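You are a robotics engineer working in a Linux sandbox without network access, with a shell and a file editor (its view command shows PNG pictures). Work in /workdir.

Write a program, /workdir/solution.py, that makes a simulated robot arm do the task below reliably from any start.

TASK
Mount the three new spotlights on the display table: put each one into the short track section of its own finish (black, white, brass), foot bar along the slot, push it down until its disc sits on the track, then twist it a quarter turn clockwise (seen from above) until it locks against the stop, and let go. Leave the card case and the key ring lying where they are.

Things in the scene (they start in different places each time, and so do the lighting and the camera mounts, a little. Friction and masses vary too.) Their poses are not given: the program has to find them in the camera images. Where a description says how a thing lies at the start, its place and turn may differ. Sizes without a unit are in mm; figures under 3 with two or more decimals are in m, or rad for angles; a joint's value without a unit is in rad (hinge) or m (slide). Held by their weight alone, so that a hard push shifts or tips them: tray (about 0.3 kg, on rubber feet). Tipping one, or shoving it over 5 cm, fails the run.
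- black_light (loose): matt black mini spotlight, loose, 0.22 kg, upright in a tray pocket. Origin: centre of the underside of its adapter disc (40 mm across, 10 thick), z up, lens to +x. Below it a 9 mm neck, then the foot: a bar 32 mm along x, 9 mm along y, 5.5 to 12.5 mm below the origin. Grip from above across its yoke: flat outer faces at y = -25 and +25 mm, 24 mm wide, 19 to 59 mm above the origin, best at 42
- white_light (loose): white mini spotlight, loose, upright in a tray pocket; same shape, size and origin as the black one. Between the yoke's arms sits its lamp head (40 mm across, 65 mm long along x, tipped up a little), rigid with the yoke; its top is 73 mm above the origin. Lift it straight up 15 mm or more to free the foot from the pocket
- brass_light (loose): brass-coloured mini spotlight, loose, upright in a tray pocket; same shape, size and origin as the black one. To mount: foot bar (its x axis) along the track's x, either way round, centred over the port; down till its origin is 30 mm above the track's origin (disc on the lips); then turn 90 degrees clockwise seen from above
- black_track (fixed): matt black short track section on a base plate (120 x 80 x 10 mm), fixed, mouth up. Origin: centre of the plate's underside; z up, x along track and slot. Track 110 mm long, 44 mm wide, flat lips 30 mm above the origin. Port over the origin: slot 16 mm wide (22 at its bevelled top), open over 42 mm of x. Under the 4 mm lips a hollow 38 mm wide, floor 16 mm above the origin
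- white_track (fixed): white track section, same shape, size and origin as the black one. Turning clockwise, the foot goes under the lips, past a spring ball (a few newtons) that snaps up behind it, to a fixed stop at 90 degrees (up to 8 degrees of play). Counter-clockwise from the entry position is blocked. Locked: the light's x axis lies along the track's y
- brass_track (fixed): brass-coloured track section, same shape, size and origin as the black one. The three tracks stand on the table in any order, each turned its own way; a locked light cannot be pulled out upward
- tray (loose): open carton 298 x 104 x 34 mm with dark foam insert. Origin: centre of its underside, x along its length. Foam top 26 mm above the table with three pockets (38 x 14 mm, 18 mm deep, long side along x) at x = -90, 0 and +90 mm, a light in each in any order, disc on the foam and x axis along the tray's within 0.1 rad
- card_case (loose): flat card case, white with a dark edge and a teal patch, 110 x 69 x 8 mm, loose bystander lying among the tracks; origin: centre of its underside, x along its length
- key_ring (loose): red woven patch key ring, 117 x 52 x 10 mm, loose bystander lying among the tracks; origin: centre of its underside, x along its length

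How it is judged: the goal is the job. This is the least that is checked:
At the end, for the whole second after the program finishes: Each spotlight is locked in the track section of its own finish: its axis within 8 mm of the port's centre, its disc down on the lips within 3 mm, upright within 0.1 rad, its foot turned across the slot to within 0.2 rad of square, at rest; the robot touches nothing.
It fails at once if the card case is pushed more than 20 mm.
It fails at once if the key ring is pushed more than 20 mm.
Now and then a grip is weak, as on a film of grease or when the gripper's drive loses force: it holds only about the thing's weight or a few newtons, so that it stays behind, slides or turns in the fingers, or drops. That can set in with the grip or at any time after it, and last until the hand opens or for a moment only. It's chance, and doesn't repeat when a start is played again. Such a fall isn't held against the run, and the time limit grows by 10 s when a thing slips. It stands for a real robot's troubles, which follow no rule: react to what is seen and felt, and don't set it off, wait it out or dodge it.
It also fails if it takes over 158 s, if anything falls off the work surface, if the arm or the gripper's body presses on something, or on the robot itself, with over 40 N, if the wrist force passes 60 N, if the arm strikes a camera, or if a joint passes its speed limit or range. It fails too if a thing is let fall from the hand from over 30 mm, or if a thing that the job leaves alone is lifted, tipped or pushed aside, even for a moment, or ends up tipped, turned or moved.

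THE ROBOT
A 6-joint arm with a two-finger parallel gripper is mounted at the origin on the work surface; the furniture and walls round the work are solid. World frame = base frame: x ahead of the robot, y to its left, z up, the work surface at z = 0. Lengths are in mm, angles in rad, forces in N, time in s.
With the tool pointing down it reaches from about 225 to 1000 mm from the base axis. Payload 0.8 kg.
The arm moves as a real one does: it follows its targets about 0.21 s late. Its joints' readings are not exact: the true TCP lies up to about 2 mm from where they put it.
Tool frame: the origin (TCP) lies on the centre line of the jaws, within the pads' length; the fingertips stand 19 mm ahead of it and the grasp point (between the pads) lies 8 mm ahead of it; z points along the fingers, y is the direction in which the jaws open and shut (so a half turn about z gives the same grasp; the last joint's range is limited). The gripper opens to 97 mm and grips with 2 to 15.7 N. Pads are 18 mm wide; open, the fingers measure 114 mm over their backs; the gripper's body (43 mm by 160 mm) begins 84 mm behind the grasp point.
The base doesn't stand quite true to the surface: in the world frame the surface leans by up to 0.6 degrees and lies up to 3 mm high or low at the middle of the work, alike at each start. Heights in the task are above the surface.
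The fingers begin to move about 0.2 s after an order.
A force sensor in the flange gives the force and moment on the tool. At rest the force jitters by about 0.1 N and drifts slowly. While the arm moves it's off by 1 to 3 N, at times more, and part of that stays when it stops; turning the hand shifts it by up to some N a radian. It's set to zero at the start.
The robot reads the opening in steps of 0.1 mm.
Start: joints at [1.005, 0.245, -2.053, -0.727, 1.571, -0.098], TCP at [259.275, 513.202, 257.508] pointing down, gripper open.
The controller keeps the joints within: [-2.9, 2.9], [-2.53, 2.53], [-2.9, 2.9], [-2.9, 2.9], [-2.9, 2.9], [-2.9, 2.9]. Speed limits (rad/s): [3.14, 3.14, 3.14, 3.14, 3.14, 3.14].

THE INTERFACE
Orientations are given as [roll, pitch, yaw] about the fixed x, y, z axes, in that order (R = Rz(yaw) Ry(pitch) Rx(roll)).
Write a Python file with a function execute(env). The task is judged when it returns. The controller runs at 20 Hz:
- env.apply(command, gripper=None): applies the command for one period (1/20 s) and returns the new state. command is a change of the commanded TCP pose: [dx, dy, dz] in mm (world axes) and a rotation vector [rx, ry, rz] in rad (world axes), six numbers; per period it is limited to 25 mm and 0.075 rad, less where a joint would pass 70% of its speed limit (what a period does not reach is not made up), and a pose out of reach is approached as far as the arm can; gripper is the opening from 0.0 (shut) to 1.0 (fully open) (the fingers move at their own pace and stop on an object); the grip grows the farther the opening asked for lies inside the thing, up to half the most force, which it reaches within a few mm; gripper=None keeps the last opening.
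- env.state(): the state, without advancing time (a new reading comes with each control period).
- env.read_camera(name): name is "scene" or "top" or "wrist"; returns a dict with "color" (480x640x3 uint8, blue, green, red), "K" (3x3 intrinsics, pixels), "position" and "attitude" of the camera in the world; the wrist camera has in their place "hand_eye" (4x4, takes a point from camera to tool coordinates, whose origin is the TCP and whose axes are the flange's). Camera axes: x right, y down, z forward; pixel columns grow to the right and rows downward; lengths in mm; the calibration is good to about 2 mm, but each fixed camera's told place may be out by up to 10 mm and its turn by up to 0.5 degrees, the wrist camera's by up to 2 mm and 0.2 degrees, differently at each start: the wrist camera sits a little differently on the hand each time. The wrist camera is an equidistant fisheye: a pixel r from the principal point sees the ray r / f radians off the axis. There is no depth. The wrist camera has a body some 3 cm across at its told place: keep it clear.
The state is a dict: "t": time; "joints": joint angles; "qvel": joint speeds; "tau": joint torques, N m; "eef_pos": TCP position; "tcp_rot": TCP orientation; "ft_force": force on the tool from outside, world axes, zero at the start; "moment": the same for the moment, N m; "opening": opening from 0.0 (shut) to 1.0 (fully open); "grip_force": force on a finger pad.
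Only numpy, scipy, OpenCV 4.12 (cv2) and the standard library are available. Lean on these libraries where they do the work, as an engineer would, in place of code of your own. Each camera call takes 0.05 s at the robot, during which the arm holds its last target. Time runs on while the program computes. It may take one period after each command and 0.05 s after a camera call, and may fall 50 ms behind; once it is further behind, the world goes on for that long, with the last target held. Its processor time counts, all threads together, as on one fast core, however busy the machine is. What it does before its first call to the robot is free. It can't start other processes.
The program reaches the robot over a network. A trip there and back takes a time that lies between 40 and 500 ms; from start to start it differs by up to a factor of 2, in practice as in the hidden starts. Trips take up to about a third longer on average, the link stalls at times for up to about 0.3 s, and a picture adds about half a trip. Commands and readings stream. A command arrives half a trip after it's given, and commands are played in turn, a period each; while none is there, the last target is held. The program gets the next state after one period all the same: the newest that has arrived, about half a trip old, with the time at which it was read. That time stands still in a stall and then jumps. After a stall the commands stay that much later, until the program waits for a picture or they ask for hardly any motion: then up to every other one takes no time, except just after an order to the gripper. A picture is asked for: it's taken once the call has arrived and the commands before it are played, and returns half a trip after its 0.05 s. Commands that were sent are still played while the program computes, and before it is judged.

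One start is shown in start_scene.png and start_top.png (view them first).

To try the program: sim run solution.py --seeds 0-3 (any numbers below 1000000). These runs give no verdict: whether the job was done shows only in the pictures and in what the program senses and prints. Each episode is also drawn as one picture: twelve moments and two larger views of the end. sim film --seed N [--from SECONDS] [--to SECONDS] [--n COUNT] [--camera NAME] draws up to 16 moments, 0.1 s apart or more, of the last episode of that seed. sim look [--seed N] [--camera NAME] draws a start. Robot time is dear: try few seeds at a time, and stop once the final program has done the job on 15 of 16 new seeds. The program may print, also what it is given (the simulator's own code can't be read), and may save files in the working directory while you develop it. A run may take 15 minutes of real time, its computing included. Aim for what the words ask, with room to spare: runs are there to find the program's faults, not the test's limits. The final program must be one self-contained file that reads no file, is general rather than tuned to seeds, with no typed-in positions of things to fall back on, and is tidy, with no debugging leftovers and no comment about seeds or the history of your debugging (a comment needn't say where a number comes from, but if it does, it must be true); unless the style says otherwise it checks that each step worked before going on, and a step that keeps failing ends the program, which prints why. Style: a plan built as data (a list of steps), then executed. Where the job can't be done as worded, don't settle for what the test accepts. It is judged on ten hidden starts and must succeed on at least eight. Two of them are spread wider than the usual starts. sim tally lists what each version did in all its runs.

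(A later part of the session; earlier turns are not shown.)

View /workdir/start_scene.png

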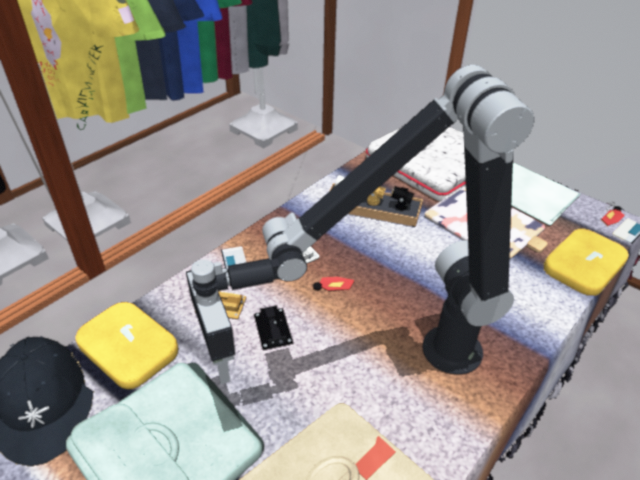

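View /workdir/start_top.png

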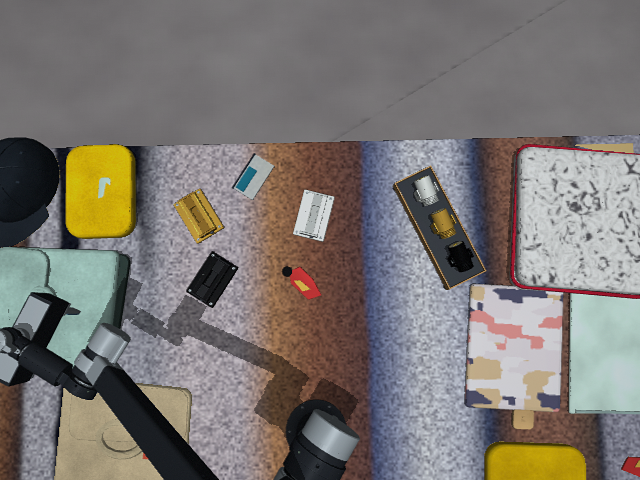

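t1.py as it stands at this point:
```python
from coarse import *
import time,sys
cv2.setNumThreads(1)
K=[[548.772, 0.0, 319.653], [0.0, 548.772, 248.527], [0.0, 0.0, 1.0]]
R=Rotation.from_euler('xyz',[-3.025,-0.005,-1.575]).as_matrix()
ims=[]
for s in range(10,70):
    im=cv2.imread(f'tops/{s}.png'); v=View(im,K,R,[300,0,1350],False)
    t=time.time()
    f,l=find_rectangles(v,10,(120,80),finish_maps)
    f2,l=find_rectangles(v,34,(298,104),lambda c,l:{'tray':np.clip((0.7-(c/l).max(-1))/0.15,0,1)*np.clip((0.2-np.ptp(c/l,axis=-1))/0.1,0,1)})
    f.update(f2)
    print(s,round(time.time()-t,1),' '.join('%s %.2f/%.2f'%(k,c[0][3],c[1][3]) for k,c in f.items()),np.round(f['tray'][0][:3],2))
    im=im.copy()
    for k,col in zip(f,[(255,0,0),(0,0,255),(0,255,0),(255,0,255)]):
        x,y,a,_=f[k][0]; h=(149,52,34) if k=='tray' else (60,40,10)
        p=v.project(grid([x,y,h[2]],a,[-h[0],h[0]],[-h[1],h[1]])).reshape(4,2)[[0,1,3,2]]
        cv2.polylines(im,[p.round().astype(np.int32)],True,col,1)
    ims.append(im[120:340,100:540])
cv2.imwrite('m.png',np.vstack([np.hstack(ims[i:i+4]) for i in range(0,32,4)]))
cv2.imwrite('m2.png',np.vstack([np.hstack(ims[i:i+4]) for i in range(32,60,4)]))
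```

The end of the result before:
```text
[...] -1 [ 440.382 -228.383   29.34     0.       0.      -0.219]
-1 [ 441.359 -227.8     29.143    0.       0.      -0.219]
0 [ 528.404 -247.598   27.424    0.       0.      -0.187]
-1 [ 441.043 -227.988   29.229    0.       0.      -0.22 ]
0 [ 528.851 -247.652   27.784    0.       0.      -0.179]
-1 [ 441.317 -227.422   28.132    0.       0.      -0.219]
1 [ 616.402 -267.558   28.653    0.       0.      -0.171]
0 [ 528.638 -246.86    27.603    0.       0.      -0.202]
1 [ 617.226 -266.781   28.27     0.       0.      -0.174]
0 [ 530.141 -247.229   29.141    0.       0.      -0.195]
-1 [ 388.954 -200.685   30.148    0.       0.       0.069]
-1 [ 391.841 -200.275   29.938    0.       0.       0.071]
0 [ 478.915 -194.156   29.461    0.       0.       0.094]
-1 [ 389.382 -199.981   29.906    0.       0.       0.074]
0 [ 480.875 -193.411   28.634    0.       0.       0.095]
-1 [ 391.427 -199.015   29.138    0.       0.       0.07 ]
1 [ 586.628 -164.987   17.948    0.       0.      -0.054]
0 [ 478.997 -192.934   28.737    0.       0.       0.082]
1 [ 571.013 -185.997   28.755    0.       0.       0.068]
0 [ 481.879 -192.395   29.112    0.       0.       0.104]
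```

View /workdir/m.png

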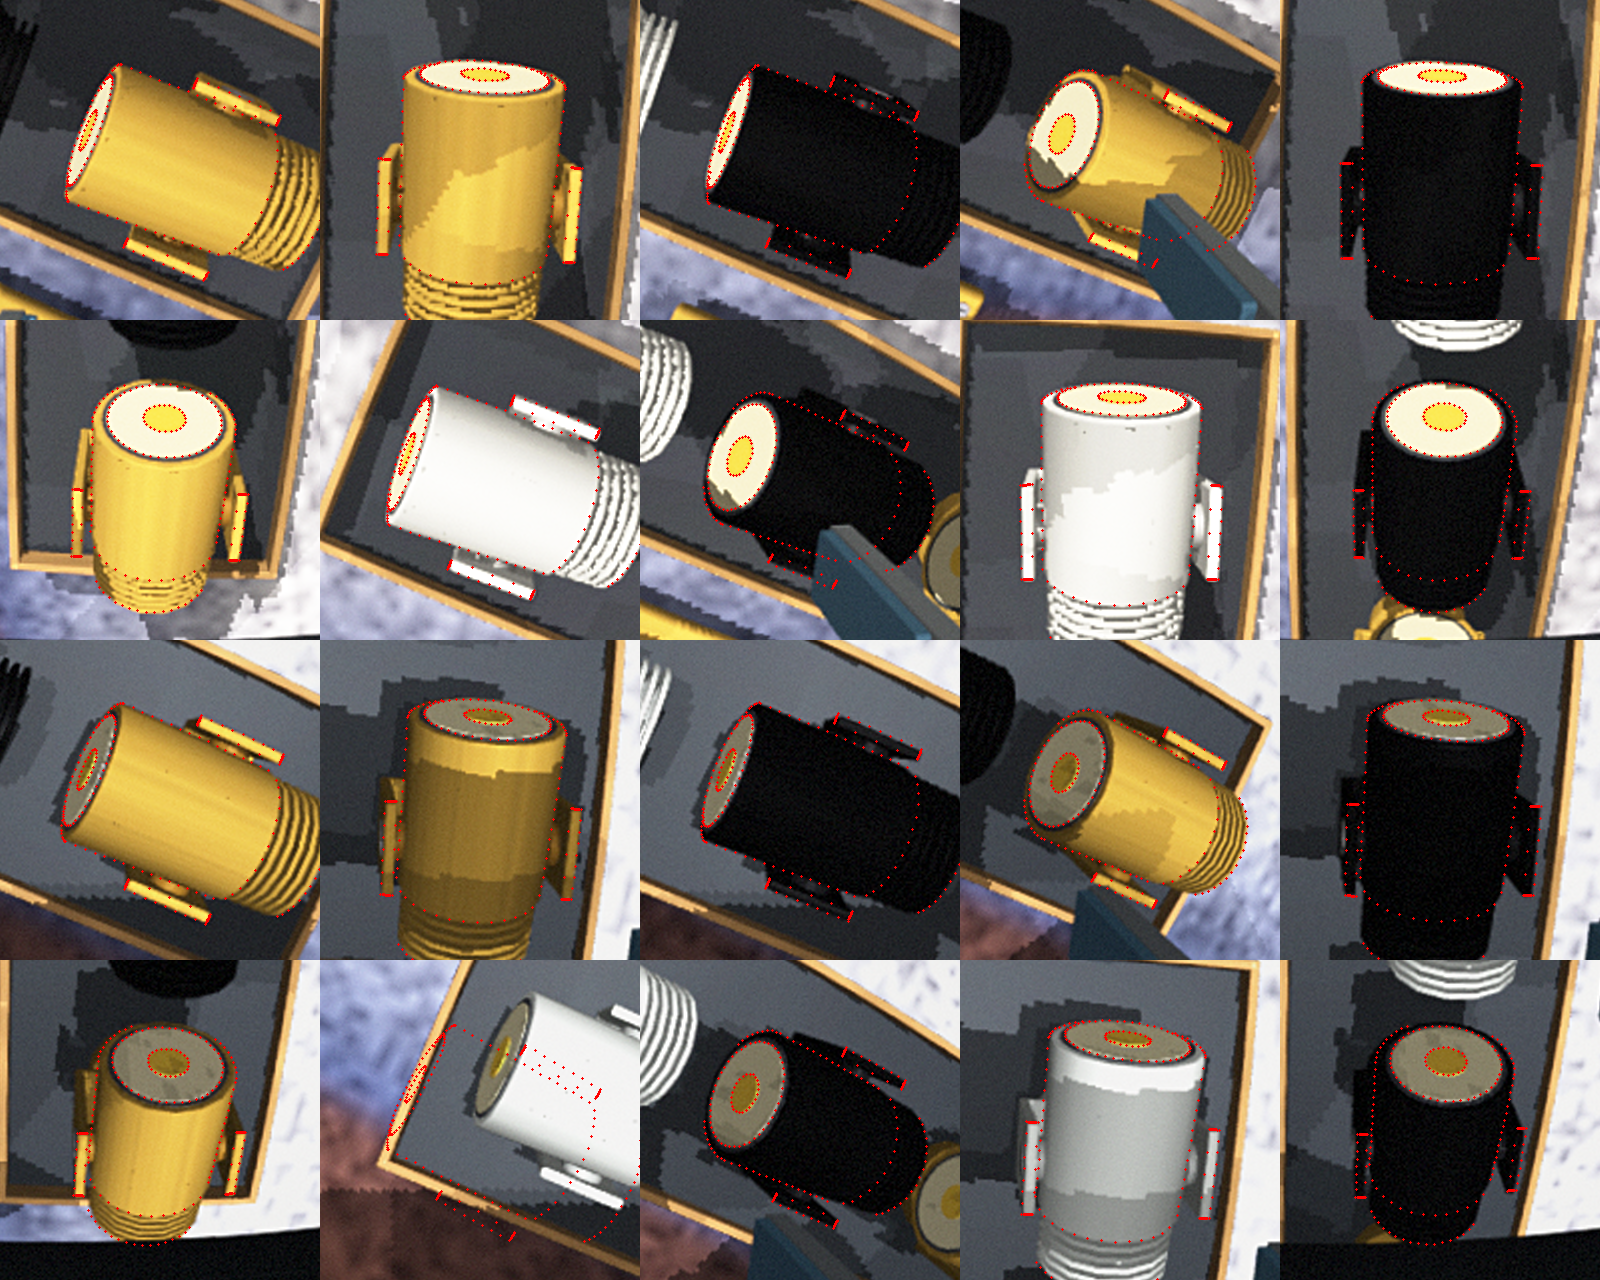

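```bash
cd /workdir; cat > solution.py <<'E'
"""Mount three spotlights in the track sections of their own finish.

The top camera gives rough places; the wrist camera refines them by fitting edge models
of the parts. Seating and twisting are guarded by the force sensor. Poses are 4x4
matrices; units are mm, rad, N and s.
"""
from collections import Counter, namedtuple
from dataclasses import dataclass, field

import cv2
import numpy as np
from scipy.optimize import differential_evolution, linear_sum_assignment
from scipy.spatial.transform import Rotation
from scipy.stats import qmc

cv2.setNumThreads(1)

FINISHES = ("black", "white", "brass")
X, Y, Z = np.eye(3)

# The parts
PLATE_SIZE, PLATE_TOP, LIP_TOP = (120, 80), 10, 30
TRAY_SIZE, TRAY_TOP, FOAM_TOP, POCKETS = (298, 104), 34, 26, (-90, 0, 90)
YOKE_WIDTH, GRIP_HEIGHT, FOOT_DEPTH = 50, 42, 12.5
HEAD_CENTRE, HEAD_TILT = 46 * Z, 0.233
HEAD_AXIS = np.array([np.cos(HEAD_TILT), 0, np.sin(HEAD_TILT)])

# The robot
PERIOD = 0.05
FULL_OPENING, GRASP_AHEAD = 97, 8
LOOK_HEIGHT = 142        # TCP height at which the empty hand clears a mounted light
CARRY_HEIGHT = 130       # height of a carried light's origin at which its foot does so
SEAT_FORCE, STOP_MOMENT = 5.0, 0.16


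class StepFailed(Exception):
    """A step's check failed; resume names the step to go on from, if not the usual one."""

    def __init__(self, reason, resume=None):
        super().__init__(reason)
        self.resume = resume


# ---------------------------------------------------------------- geometry

def pose(position=(0, 0, 0), rotvec=(0, 0, 0)):
    """One pose, or a stack of poses, from position and rotation vector."""
    R = Rotation.from_rotvec(rotvec).as_matrix()
    T = np.zeros(R.shape[:-2] + (4, 4))
    T[..., :3, :3], T[..., :3, 3], T[..., 3, 3] = R, position, 1
    return T


def transform(T, points):
    return np.asarray(points) @ T[:3, :3].T + T[:3, 3]


def shifted(T, offset):
    return pose(offset) @ T


def at_height(T, height):
    return shifted(T, (height - T[2, 3]) * Z)


def turned(T, rotvec):
    """The pose turned about its own origin; rotvec is in world axes."""
    return pose(T[:3, 3], rotvec) @ shifted(T, -T[:3, 3])


def between(start, end):
    """Shift and rotation vector, in world axes, that lead from one pose to another."""
    return end[:3, 3] - start[:3, 3], Rotation.from_matrix(end[:3, :3] @ start[:3, :3].T).as_rotvec()


def yaw_of(T):
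    return np.arctan2(T[1, 0], T[0, 0])


def wrap(angle, period=np.pi):
    return (angle + period / 2) % period - period / 2


def unit(vector):
    return vector / np.linalg.norm(vector)


def pointing_down(position, yaw):
    return pose(position, yaw * Z) @ pose(rotvec=np.pi * X)


def grid(T, xs, ys):
    """Points in the xy plane of a pose; rows run along x, columns along y."""
    gx, gy = np.meshgrid(xs, ys, indexing="ij")
    return transform(T, np.stack([gx, gy, 0 * gx], -1))


# ---------------------------------------------------------------- edge models
# A model is an array of short strokes, five points each, in the frame of its part.

def line(a, b, strokes):
    u = (np.arange(strokes)[:, None] + np.linspace(0, 1, 5)) / strokes
    return np.array(a, float) + u[..., None] * np.subtract(b, a)


def circle(centre, axis, radius, strokes):
    u = unit(np.cross(axis, X if abs(axis[0]) < 0.5 else Y))
    angle = line([0], [2 * np.pi], strokes)
    return centre + radius * (np.cos(angle) * u + np.sin(angle) * np.cross(axis, u))


def rectangle(size, height, strokes):
    x, y = np.divide(size, 2)
    return np.concatenate([line([-x, s * y, height], [x, s * y, height], strokes[0]) for s in (-1, 1)]
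                          + [line([s * x, -y, height], [s * x, y, height], strokes[1]) for s in (-1, 1)])


class Cylinder(namedtuple("Cylinder", "base axis start end radius")):
    def contains(self, points):
        along = (points - self.base) @ self.axis
        across = np.linalg.norm(np.cross(points - self.base, self.axis), axis=-1)
        return (along > self.start + 0.2) & (along < self.end - 0.2) & (across < self.radius - 0.2)

    def edges(self, eye):
        """The two rims, and the two outlines as seen from eye."""
        a, b = self.base + self.start * self.axis, self.base + self.end * self.axis
        side = np.cross(self.axis, eye - a)
        lean = min(self.radius / np.linalg.norm(side), 1)
        parts = [circle(end, self.axis, self.radius, int(0.7 * self.radius)) for end in (a, b)]
        for s in (-1, 1):
            out = self.radius * (lean * np.cross(unit(side), self.axis) + s * np.sqrt(1 - lean ** 2) * unit(side))
            parts.append(line(a + out, b + out, max(1, round((self.end - self.start) / 9))))
        return np.concatenate(parts)


class Box(namedtuple("Box", "centre size")):
    def contains(self, points):
        return (abs(points - self.centre) < np.divide(self.size, 2) - 0.2).all(-1)

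    def edges(self, eye):
        parts = []
        for k in range(3):
            for corner in ((-1, -1), (-1, 1), (1, -1), (1, 1)):
                a, b = (self.centre + np.roll([end, *corner], k) * self.size / 2 for end in (-1, 1))
                parts.append(line(a, b, max(1, round(self.size[k] / 12))))
        return np.concatenate(parts)


LIGHT_SOLIDS = (
    Cylinder(HEAD_CENTRE, HEAD_AXIS, -13.5, 32.8, 20),       # barrel
    Cylinder(HEAD_CENTRE, HEAD_AXIS, -31.1, -13, 19.3),      # cooling fins
    Cylinder(0 * Z, Z, 0, 10, 20),                           # adapter disc
    Box((0, 23.6, 39), (24, 2.8, 40)),                       # yoke arms
    Box((0, -23.6, 39), (24, 2.8, 40)),
    Box((0, 0, -9), (32, 9, 7)),                             # foot
)


def light_edges(eye):
    """The edges of a light that can be seen from eye, a point in the light's frame."""
    strokes = np.concatenate([solid.edges(eye) for solid in LIGHT_SOLIDS])
    sight = eye - strokes[:, 2]
    sight /= np.linalg.norm(sight, axis=1, keepdims=True)
    rays = strokes[:, 2, None] + np.arange(1, 70, 1.5)[:, None] * sight[:, None]
    hidden = np.any([solid.contains(rays).any(1) for solid in LIGHT_SOLIDS], axis=0)
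    chord = strokes[:, -1] - strokes[:, 0]
    end_on = abs((chord * sight).sum(1)) > 0.9 * np.linalg.norm(chord, axis=1)
    parts = [strokes[~hidden & ~end_on]]
    lens = HEAD_CENTRE + 34.2 * HEAD_AXIS
    if unit(eye - lens) @ HEAD_AXIS > 0.1:
        parts += [circle(lens, HEAD_AXIS, 16, 14), circle(lens, HEAD_AXIS, 5.9, 8)]
    return np.concatenate(parts)


def track_edges(eye):
    """Plate, screws, slot covers and end caps, as seen from close above."""
    parts = []
    for s in (-1, 1):
        parts += [line([-56, 40 * s, 8], [56, 40 * s, 8], 6),
                  line([21.5 * s, -8, LIP_TOP], [21.5 * s, 8, LIP_TOP], 2),
                  line([51.8 * s, -20, LIP_TOP], [51.8 * s, 20, LIP_TOP], 2)]
        for t in (-1, 1):
            parts += [line([60 * s, 25 * t, 8], [60 * s, 38 * t, 8], 1),
                      line([23 * s, 11 * t, LIP_TOP], [50 * s, 11 * t, LIP_TOP], 2),
                      circle(np.array([52 * s, 31 * t, 11]), Z, 3.5, 4)]
    return np.concatenate(parts)


def track_outline(eye):
    """The lines of a track that still show from far away."""
    return np.concatenate([rectangle(PLATE_SIZE, PLATE_TOP, (3, 2)), rectangle((110, 44), LIP_TOP - 8, (3, 1)),
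                           rectangle((42, 19), LIP_TOP, (1, 1))])


def tray_outline(eye):
    return np.concatenate([rectangle(np.subtract(TRAY_SIZE, wall), TRAY_TOP, (6, 4)) for wall in (0, 7)])


# ---------------------------------------------------------------- vision

class View:
    """One picture together with the pose of its camera in the world."""

    def __init__(self, shot, camera, fisheye):
        self.image, self.K = shot["color"].astype(np.float32), np.asarray(shot["K"], np.float32)
        self.camera, self.fisheye = camera, fisheye
        self.white = np.percentile(self.image[::4, ::4], 97, axis=(0, 1)).astype(np.float32)
        self.gradients = {}

    def pixels(self, p):
        """Pixels of points given in camera coordinates."""
        if self.fisheye:
            r = np.maximum(np.hypot(p[..., 0], p[..., 1]), 1e-6)
            scale = np.arctan2(r, p[..., 2]) / r
        else:
            scale = 1 / p[..., 2]
        return (p[..., :2] * scale[..., None] * np.diag(self.K)[:2] + self.K[:2, 2]).astype(np.float32)

    def colours(self, points):
        """Colours, as shares of the picture's white, at a 2-D array of world points."""
        uv = self.pixels(transform(np.linalg.inv(self.camera), points))
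        return cv2.remap(self.image, uv, None, cv2.INTER_LINEAR, borderMode=cv2.BORDER_REPLICATE) / self.white

    def gradient(self, blur):
        """Colour gradients relative to the local brightness."""
        if blur not in self.gradients:
            smooth = cv2.GaussianBlur(self.image, (0, 0), blur)
            brightness = cv2.blur(smooth, (21, 21)) + 25
            self.gradients[blur] = [cv2.Sobel(smooth, -1, *d, scale=blur / 3) / brightness for d in ((1, 0), (0, 1))]
        return self.gradients[blur]

    def support(self, strokes, poses, blur):
        """For each pose, how well (0 to 1) the strokes lie on edges of the picture."""
        T = (np.linalg.inv(self.camera) @ poses).astype(np.float32)
        points = strokes.reshape(-1, 3).astype(np.float32) @ T[:, :3, :3].transpose(0, 2, 1) + T[:, None, :3, 3]
        uv = self.pixels(points).reshape(len(poses), len(strokes), -1, 2)
        middle, along = (uv[:, :, 1:] + uv[:, :, :-1]) / 2, np.diff(uv, axis=2)
        along /= np.hypot(along[..., :1], along[..., 1:]) + 1e-6
        gx, gy = (cv2.remap(g, middle.reshape(len(poses), -1, 2), None, cv2.INTER_LINEAR).reshape(*middle.shape[:3], 3)
                  for g in self.gradient(blur))
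        across = along[:, :, None, :, 1] @ gx - along[:, :, None, :, 0] @ gy
        contrast = np.linalg.norm(across[:, :, 0], axis=-1) / along.shape[2]
        return (contrast / (contrast + 0.25)).mean(1)

    def fit(self, model, guess, span, frame=None, blurs=(2.5, 1.0), samples=1024):
        """The pose near guess at which a model best matches the picture, and its support.

        span bounds the shift and the rotation vector along the axes of frame (by default guess).
        """
        span = np.array(span, float)
        free = span > 0
        frame = guess if frame is None else frame
        part = np.linalg.inv(frame) @ guess

        def poses(x):
            change = np.zeros((len(x), 6))
            change[:, free] = x
            return frame @ pose(change[:, :3], change[:, 3:]) @ part

        best, reach = np.zeros(free.sum()), span[free]
        for blur in blurs:
            strokes = model(transform(np.linalg.inv(poses([best])[0]), self.camera[:3, 3]))

            def cost(x):
                return -self.support(strokes, poses(x.T), blur)

            trial = best + reach * (2 * qmc.Sobol(len(best), rng=0).random(samples) - 1)
            trial[0] = best
            result = differential_evolution(cost, np.c_[best - reach, best + reach], strategy="currenttobest1bin",
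                                            init=trial[np.argsort(cost(trial.T))[:40]], maxiter=25, tol=1e-4,
                                            recombination=0.9, vectorized=True, updating="deferred", polish=False, rng=0)
            best, reach, samples = result.x, np.minimum(span, [3, 3, 4, 0.06, 0.06, 0.06])[free], 128
        return poses([best])[0], -result.fun


def ramp(value, zero, one):
    return np.clip((value - zero) / (one - zero), 0, 1)


def finish_match(colours):
    """How well (0 to 1) colours match each of FINISHES, along the last axis."""
    b, g, r = np.moveaxis(colours, -1, 0)
    high, low = colours.max(-1), colours.min(-1)
    return np.stack([ramp(high, 0.5, 0.35) * ramp(high - low, 0.16, 0.08),
                     ramp(low, 0.5, 0.85) * ramp((high - low) / (high + 0.01), 0.22, 0.1),
                     ramp((g - b) / (g + 0.05), 0.3, 0.47) * ramp(g / (r + 0.01), 0.6, 0.7)], -1)


def foam_match(colours):
    return (ramp(colours.max(-1), 0.7, 0.55) * ramp(np.ptp(colours, axis=-1), 0.2, 0.1))[..., None]


def find_rectangles(view, size, height, match, count):
    """For each colour that match knows, the poses at which four straight edges best enclose it."""
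    cell = 3.0
    xs, ys = np.arange(150, 800, cell), np.arange(-560, 560, cell)
    colours = view.colours(grid(pose(height * Z), xs, ys))
    fills, half = match(colours), np.divide(size, 2 * cell)
    slopes = [cv2.Sobel(np.sqrt(colours), -1, *d) for d in ((0, 1), (1, 0))]

    def mean_over(image, half_size, R):
        n = int(np.hypot(*half_size)) + 1
        inside = np.clip(half_size + 0.5 - abs(np.stack(np.mgrid[-n:n + 1, -n:n + 1], -1) @ R), 0, 1).prod(-1)
        return cv2.filter2D(image, -1, np.float32(inside / inside.sum())).reshape(image.shape)

    best, best_yaw = np.zeros(fills.shape), np.zeros(fills.shape)
    for yaw in np.radians(np.arange(-90, 90, 5)):
        R = pose(rotvec=yaw * Z)[:2, :2]
        score = mean_over(fills, half - 1, R) ** 2
        for k, normal in enumerate(np.float32(R.T)):
            side = np.where(np.arange(2) == k, 0.5, half - 1)
            edge = np.linalg.norm(mean_over(slopes[0] * normal[0] + slopes[1] * normal[1], side, R), axis=-1)
            edge = cv2.dilate(np.sqrt(edge / (edge + 0.4)), np.ones((2, 2)))
            for row, column in (normal * half[k], -normal * half[k]):
                score *= cv2.warpAffine(edge, np.float32([[1, 0, column], [0, 1, row]]), edge.shape[::-1])[..., None]
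        best_yaw[score > best] = yaw
        best = np.maximum(best, score)

    found = []
    for k in range(fills.shape[-1]):
        score = best[..., k].copy()
        found.append([])
        for _ in range(count):
            i, j = np.unravel_index(score.argmax(), score.shape)
            found[k].append(pose([xs[i], ys[j], 0], best_yaw[i, j, k] * Z))
            cv2.circle(score, (int(j), int(i)), int(60 / cell), 0, -1)
    return found


def find_tracks(view):
    """For each finish, likely track poses in the top view, the best first."""
    xs, ys = np.arange(-74, 75, 4), np.arange(-54, 55, 4)
    margin = np.maximum(abs(xs)[:, None] - PLATE_SIZE[0] / 2, abs(ys) - PLATE_SIZE[1] / 2)
    ranked = []
    for k, guesses in enumerate(find_rectangles(view, PLATE_SIZE, PLATE_TOP, finish_match, 5)):
        scored = []
        for guess in guesses:
            T, support = view.fit(track_outline, guess, [12, 12, 0, 0, 0, 0.1], blurs=[0.7], samples=256)
            match = finish_match(view.colours(grid(at_height(T, PLATE_TOP), xs, ys)))[..., k]
            scored.append((support ** 2 * match[margin < -3].mean() * (1 - 0.7 * match[margin > 5].mean()), T))
        ranked.append(sorted(scored, key=lambda entry: -entry[0]))
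    return ranked


def head_match(view, light):
    """How well the lamp head of a light at this pose matches each of FINISHES."""
    top = light @ pose(HEAD_CENTRE + 15 * Z)
    return finish_match(view.colours(grid(top, np.arange(-12, 21, 2), np.arange(-10, 11, 2)))).mean((0, 1))


def find_lights(view):
    """The poses of the lights in the tray, in the order of FINISHES, and how sure the worst is."""
    options = []
    for guess in find_rectangles(view, TRAY_SIZE, TRAY_TOP, foam_match, 2)[0]:
        tray, support = view.fit(tray_outline, guess, [25, 10, 0, 0, 0, 0.08], blurs=[0.7], samples=512)
        pockets = [tray @ pose([x, 0, FOAM_TOP]) for x in POCKETS]
        match = np.array([head_match(view, pocket) for pocket in pockets]).T
        rows, columns = linear_sum_assignment(match, maximize=True)
        options.append(([pockets[i] for i in columns], support * match[rows, columns].mean()))
    return max(options, key=lambda option: option[1])


# ---------------------------------------------------------------- the robot

class Robot:
    """Smooth and guarded motion, gripper and cameras on top of the streaming interface."""

    def __init__(self, env):
        self.env = env
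        self.state = env.state()
        self.target = self.tool
        self.camera_shift = np.zeros(3)      # correction of the wrist camera's place, in tool axes
        self.top_shift = np.zeros(3)         # correction of the top camera's place

    @property
    def tool(self):
        return pose(self.state["eef_pos"], Rotation.from_euler("xyz", self.state["tcp_rot"]).as_rotvec())

    @property
    def opening(self):
        return self.state["opening"] * FULL_OPENING

    @property
    def wrench(self):
        return np.r_[self.state["ft_force"], self.state["moment"]]

    def step(self, target=None, gripper=None):
        target = self.target if target is None else target
        self.state = self.env.apply(np.concatenate(between(self.target, target)), gripper)
        self.target = target

    def wait(self, seconds):
        """Hold still until the readings have advanced by this long; returns their mean wrench."""
        end, readings = self.state["t"] + seconds, []
        while self.state["t"] < end:
            self.step()
            readings.append(self.wrench)
        return np.mean(readings, axis=0)

    def settle(self):
        """Wait until the arm has caught up with its target and stands still."""
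        self.wait(0.3)
        end = self.state["t"] + 1.5
        while self.state["t"] < end and (abs(self.state["qvel"]).max() > 0.008
                                         or np.linalg.norm(between(self.tool, self.target)[0]) > 2):
            self.step()

    def synchronise(self):
        """Take the pose of the resting arm as the commanded one."""
        self.wait(0.3)
        self.target = self.tool

    def move(self, goal, speed=330, watch=None):
        """Go straight to goal, starting and ending gently; watch is called at each period."""
        start = self.target
        shift, turn = between(start, goal)
        distance, angle = np.linalg.norm(shift), np.linalg.norm(turn)
        duration = max(np.pi / 2 * max(distance / speed, angle / 1.35), np.sqrt(distance / 200), np.sqrt(angle))
        for u in np.linspace(0, np.pi, int(duration / PERIOD) + 2)[1:]:
            share = (1 - np.cos(u)) / 2
            self.step(turned(shifted(start, share * shift), share * turn))
            if watch:
                watch()

    def travel(self, goal):
        """Take the empty hand to a goal at a safe height, rising first if need be."""
        if self.target[2, 3] < LOOK_HEIGHT - 5:
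            self.move(at_height(self.target, LOOK_HEIGHT))
        self.move(goal)

    def grip(self, opening):
        """Order an opening in mm and wait until the fingers stop."""
        self.step(gripper=opening / FULL_OPENING)
        self.wait(0.45)
        for _ in range(15):
            before = self.opening
            self.wait(0.14)
            if abs(self.opening - before) < 0.25:
                break

    def look(self):
        self.settle()
        shot = self.env.read_camera("wrist")
        self.step()
        return View(shot, self.tool @ shifted(np.asarray(shot["hand_eye"]), self.camera_shift), fisheye=True)

    def look_from_top(self):
        shot = self.env.read_camera("top")
        camera = pose(shot["position"] + self.top_shift, Rotation.from_euler("xyz", shot["attitude"]).as_rotvec())
        return View(shot, camera, fisheye=False)


# ---------------------------------------------------------------- the steps

@dataclass(eq=False)
class Job:
    """What is known about one light and its track."""
    finish: str
    candidates: list = field(default_factory=list)   # track poses suggested by the top camera
    sightings: list = field(default_factory=list)    # (tool pose, track pose) per wrist picture
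    track: np.ndarray = None
    light: np.ndarray = None                         # where the light last stood
    held: np.ndarray = None                          # pose of the light in the tool frame
    misses: int = 0                                  # times the foot missed the port

    @property
    def seat(self):
        return shifted(self.track, LIP_TOP * Z)

    def is_seated(self):
        offset = between(self.seat, self.light)[0]
        return np.hypot(*offset[:2]) < 7 and abs(offset[2]) < 5 and self.light[2, 2] > np.cos(0.1)

    def twist_done(self, light):
        """Clockwise turn of a light from its entry position."""
        return wrap(yaw_of(self.track) - yaw_of(light) - np.pi / 4) + np.pi / 4


def survey(robot, jobs):
    view = robot.look_from_top()
    lights, confidence = find_lights(view)
    if confidence < 0.2:
        raise StepFailed("no tray with three lights is in sight")
    for job, light, candidates in zip(jobs, lights, find_tracks(view)):
        job.light, job.candidates = light, [T for _, T in candidates]
    robot.synchronise()


def measure_track(robot, job):
    """Fit the track in two wrist pictures, with the hand turned to either side."""
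    track, job.sightings = job.candidates[0], []
    for side in sorted((-0.7, 0.7), key=lambda s: abs(yaw_of(track) + s - yaw_of(robot.target))):
        robot.travel(pointing_down(at_height(track, LOOK_HEIGHT)[:3, 3], yaw_of(track) + side) @ pose([-35, 8, 0]))
        span = [6, 6, 6, 0, 0, 0.04] if job.sightings else [28, 28, 8, 0, 0, 0.08]
        track, support = robot.look().fit(track_edges, track, span, samples=256 if job.sightings else 4096)
        if support < 0.38:
            job.candidates.append(job.candidates.pop(0))
            raise StepFailed("the wrist camera sees no track there")
        job.sightings.append((robot.tool, track))


def calibrate(robot, jobs):
    """Solve for the track poses and for the error in the wrist camera's place, which turns with the hand."""
    rows, seen = [], []
    for k, job in enumerate(jobs):
        for tool, track in job.sightings:
            rows.append(np.c_[tool[:2, :2], np.kron(np.eye(len(jobs))[k], np.eye(2))])
            seen.append(track[:2, 3])
    rows, seen = np.concatenate(rows), np.concatenate(seen)
    solution = np.linalg.lstsq(rows, seen)[0]
    if abs(rows @ solution - seen).max() > 2:
        raise StepFailed("the pictures of the tracks disagree")
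    error, *places = solution.reshape(-1, 2)
    robot.camera_shift[:2] -= error
    for job, place in zip(jobs, places):
        height, yaw = np.mean([(track[2, 3], yaw_of(track)) for _, track in job.sightings], axis=0)
        job.track = pose([*place, height], yaw * Z)
    robot.top_shift[:2] = np.median([between(job.candidates[0], job.track)[0][:2] for job in jobs], axis=0)
    for job in jobs:
        job.light = shifted(job.light, robot.top_shift)


def locate(robot, job):
    robot.travel(pointing_down(at_height(job.light, LOOK_HEIGHT)[:3, 3], yaw_of(job.light)))
    light, support = robot.look().fit(light_edges, job.light, [14, 14, 7, 0, 0, 0.2])
    if support < 0.4:
        raise StepFailed("the light is not where it was")
    job.light = light


def grasp(robot, job):
    goal = pointing_down(transform(job.light, (GRIP_HEIGHT + GRASP_AHEAD) * Z), yaw_of(job.light))
    robot.move(at_height(goal, robot.target[2, 3] - 10))
    robot.move(goal, speed=120)
    robot.settle()
    robot.grip(0)
    job.held = np.linalg.inv(robot.tool) @ job.light
    if abs(robot.opening - YOKE_WIDTH) > 3:
        raise StepFailed("the fingers did not close on the yoke")


def check_hold(robot, job):
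    view = robot.look()
    light, support = view.fit(light_edges, robot.tool @ job.held, [8, 2, 12, 0, 0.3, 0.02], robot.tool @ pose(GRASP_AHEAD * Z))
    if support < 0.4 or robot.opening < 35:
        raise StepFailed("the light is not in the hand")
    job.held = np.linalg.inv(robot.tool) @ light


def lift(robot, job):
    robot.move(shifted(robot.target, 8 * Z), speed=40)
    check_hold(robot, job)


def carry(robot, job):
    robot.move(shifted(robot.target, (CARRY_HEIGHT - (robot.target @ job.held)[2, 3]) * Z))
    robot.move(at_height(job.seat, CARRY_HEIGHT) @ np.linalg.inv(job.held))
    robot.move(shifted(job.seat, (FOOT_DEPTH + 20) * Z) @ np.linalg.inv(job.held))


def insert(robot, job):
    check_hold(robot, job)
    goal = job.seat @ np.linalg.inv(job.held)
    robot.move(shifted(goal, (FOOT_DEPTH + 4) * Z))
    robot.settle()
    job.free = robot.wait(0.15)
    while robot.wrench[2] - job.free[2] < SEAT_FORCE and robot.target[2, 3] > goal[2, 3] - 8:
        robot.step(shifted(robot.target, -(12 if robot.target[2, 3] > goal[2, 3] + 3 else 5) * PERIOD * Z))
    robot.step(at_height(robot.target, robot.tool[2, 3] - 0.3))
    robot.wait(0.5)
    job.light = robot.tool @ job.held
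    if not job.is_seated():
        raise StepFailed("the foot did not enter the port")


def twist(robot, job):
    while True:
        done = job.twist_done(robot.target @ job.held)
        load = robot.wrench - job.free
        if load[5] > STOP_MOMENT and done > 1.45 or done > np.radians(102) or np.linalg.norm(load[:3]) > 30:
            break
        robot.step(turned(robot.target, -(0.7 if done < 1.4 else 0.15) * PERIOD * Z))
    robot.wait(0.5)
    job.light = robot.tool @ job.held


def release(robot, job):
    robot.grip(80)


def confirm(robot, job):
    locate(robot, job)
    if not job.is_seated() or abs(job.twist_done(job.light) - np.pi / 2) > 0.15:
        raise StepFailed("the light is not locked")


def execute(env):
    robot, jobs = Robot(env), [Job(finish) for finish in FINISHES]
    survey(robot, jobs)
    for job in sorted(jobs, key=lambda job: -job.candidates[0][1, 3]):
        measure_track(robot, job)
    calibrate(robot, jobs)
    for job in jobs:
        for action in (locate, grasp, lift, carry, insert, twist, release, confirm):
            action(robot, job)
E
cat > t1.py <<'E'
from solution import *
import time
from multiprocessing import Pool
K=[[548.772, 0.0, 319.653], [0.0, 548.772, 248.527], [0.0, 0.0, 1.0]]
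C=pose([300,0,1350],Rotation.from_euler('xyz',[-3.025,-0.005,-1.575]).as_rotvec())
def one(s):
    im=cv2.imread(f'tops/{s}.png'); v=View({'color':im,'K':K},C,False)
    t=time.time(); f=find_tracks(v); L,c=find_lights(v)
    msg=f"{s} {time.time()-t:.1f} "+' '.join('%.2f/%.2f'%(c[0][0],c[1][0]) for c in f)+f' tray {c:.2f}'
    px=lambda p:v.pixels(transform(np.linalg.inv(C),p)).round().astype(np.int32)
    for k,col in enumerate([(255,0,0),(0,0,255),(0,255,0)]):
        cv2.polylines(im,list(px(transform(f[k][0][1],rectangle(PLATE_SIZE,10,(1,1))))),False,col,1)
        cv2.polylines(im,list(px(transform(L[k],rectangle((65,50),50,(1,1))))),False,col,1)
    return msg,im[120:340,100:540]
r=Pool(4).map(one,range(10,70)); print('\n'.join(m for m,_ in r)); ims=[i for _,i in r]
cv2.imwrite('m.png',np.vstack([np.hstack(ims[i:i+5]) for i in range(0,60,5)]))
E
OPENBLAS_NUM_THREADS=1 python3 t1.py
```

View /workdir/m.png

```text
10 2.6 0.25/0.13 0.14/0.05 0.22/0.06 tray 0.64
11 2.5 0.27/0.10 0.10/0.05 0.24/0.05 tray 0.69
12 2.5 0.30/0.13 0.08/0.05 0.23/0.08 tray 0.65
13 2.5 0.26/0.09 0.08/0.05 0.27/0.06 tray 0.61
14 2.6 0.31/0.13 0.23/0.05 0.29/0.09 tray 0.71
15 2.6 0.22/0.09 0.28/0.05 0.21/0.06 tray 0.65
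16 2.6 0.32/0.14 0.23/0.06 0.26/0.10 tray 0.70
17 2.7 0.26/0.10 0.31/0.05 0.24/0.05 tray 0.64
18 2.5 0.36/0.14 0.14/0.05 0.22/0.06 tray 0.68
19 2.6 0.25/0.10 0.07/0.04 0.19/0.07 tray 0.63
20 2.6 0.26/0.07 0.32/0.04 0.30/0.06 tray 0.46
21 2.5 0.23/0.12 0.05/0.04 0.22/0.07 tray 0.65
22 2.5 0.37/0.10 0.07/0.04 0.25/0.07 tray 0.67
23 2.6 0.28/0.09 0.13/0.06 0.34/0.07 tray 0.63
24 2.6 0.27/0.09 0.23/0.06 0.35/0.07 tray 0.65
25 2.5 0.20/0.08 0.12/0.04 0.32/0.04 tray 0.58
26 2.5 0.29/0.13 0.23/0.04 0.24/0.06 tray 0.65
27 2.6 0.32/0.14 0.09/0.05 0.29/0.09 tray 0.68
28 2.7 0.27/0.09 0.29/0.04 0.29/0.08 tray 0.65
29 2.6 0.31/0.10 0.07/0.05 0.18/0.07 tray 0.68
30 2.4 0.23/0.11 0.30/0.05 0.28/0.06 tray 0.64
31 2.6 0.40/0.12 0.30/0.07 0.31/0.09 tray 0.69
32 2.7 0.35/0.11 0.08/0.04 0.20/0.07 tray 0.69
33 2.6 0.38/0.15 0.29/0.06 0.31/0.07 tray 0.71
34 2.4 0.24/0.07 0.28/0.03 0.20/0.04 tray 0.62
35 2.5 0.23/0.06 0.24/0.05 0.23/0.04 tray 0.65
36 2.6 0.25/0.11 0.22/0.05 0.20/0.05 tray 0.65
37 2.5 0.34/0.09 0.06/0.04 0.32/0.06 tray 0.67
38 2.5 0.28/0.07 0.08/0.07 0.28/0.05 tray 0.68
39 2.5 0.34/0.11 0.30/0.06 0.31/0.07 tray 0.69
40 2.6 0.29/0.09 0.07/0.04 0.29/0.05 tray 0.62
41 2.7 0.17/0.10 0.12/0.04 0.31/0.05 tray 0.53
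42 2.5 0.26/0.09 0.09/0.05 0.23/0.05 tray 0.61
43 2.4 0.32/0.13 0.07/0.06 0.29/0.08 tray 0.68
44 2.4 0.32/0.10 0.19/0.05 0.32/0.06 tray 0.69
45 2.4 0.31/0.10 0.32/0.06 0.30/0.09 tray 0.64
46 2.5 0.35/0.09 0.31/0.06 0.24/0.09 tray 0.67
47 2.4 0.28/0.10 0.07/0.04 0.22/0.08 tray 0.64
48 2.4 0.38/0.10 0.12/0.03 0.24/0.06 tray 0.65
49 2.4 0.26/0.10 0.12/0.05 0.19/0.05 tray 0.67
50 2.5 0.33/0.13 0.19/0.06 0.34/0.07 tray 0.64
51 2.4 0.34/0.14 0.06/0.05 0.25/0.08 tray 0.69
52 2.4 0.32/0.11 0.37/0.05 0.35/0.07 tray 0.64
53 2.4 0.35/0.11 0.11/0.04 0.26/0.05 tray 0.67
54 2.5 0.25/0.07 0.06/0.05 0.18/0.05 tray 0.63
55 2.5 0.24/0.12 0.26/0.04 0.29/0.08 tray 0.68
56 2.4 0.34/0.12 0.09/0.05 0.32/0.06 tray 0.62
57 2.5 0.31/0.11 0.07/0.06 0.28/0.06 tray 0.69
58 2.5 0.21/0.07 0.07/0.05 0.19/0.04 tray 0.63
59 2.5 0.41/0.11 0.12/0.05 0.20/0.06 tray 0.69
60 2.4 0.20/0.09 0.08/0.04 0.21/0.04 tray 0.66
61 2.4 0.26/0.10 0.06/0.04 0.30/0.05 tray 0.68
62 2.4 0.36/0.12 0.08/0.05 0.23/0.07 tray 0.70
63 2.4 0.23/0.10 0.13/0.04 0.22/0.05 tray 0.57
64 2.4 0.30/0.11 0.05/0.04 0.26/0.06 tray 0.69
65 2.4 0.30/0.13 0.31/0.05 0.26/0.06 tray 0.68
66 2.4 0.39/0.11 0.24/0.06 0.24/0.06 tray 0.66
67 2.4 0.34/0.11 0.29/0.05 0.33/0.06 tray 0.67
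68 2.4 0.22/0.07 0.16/0.05 0.19/0.04 tray 0.62
69 2.4 0.25/0.07 0.28/0.06 0.17/0.05 tray 0.62
```

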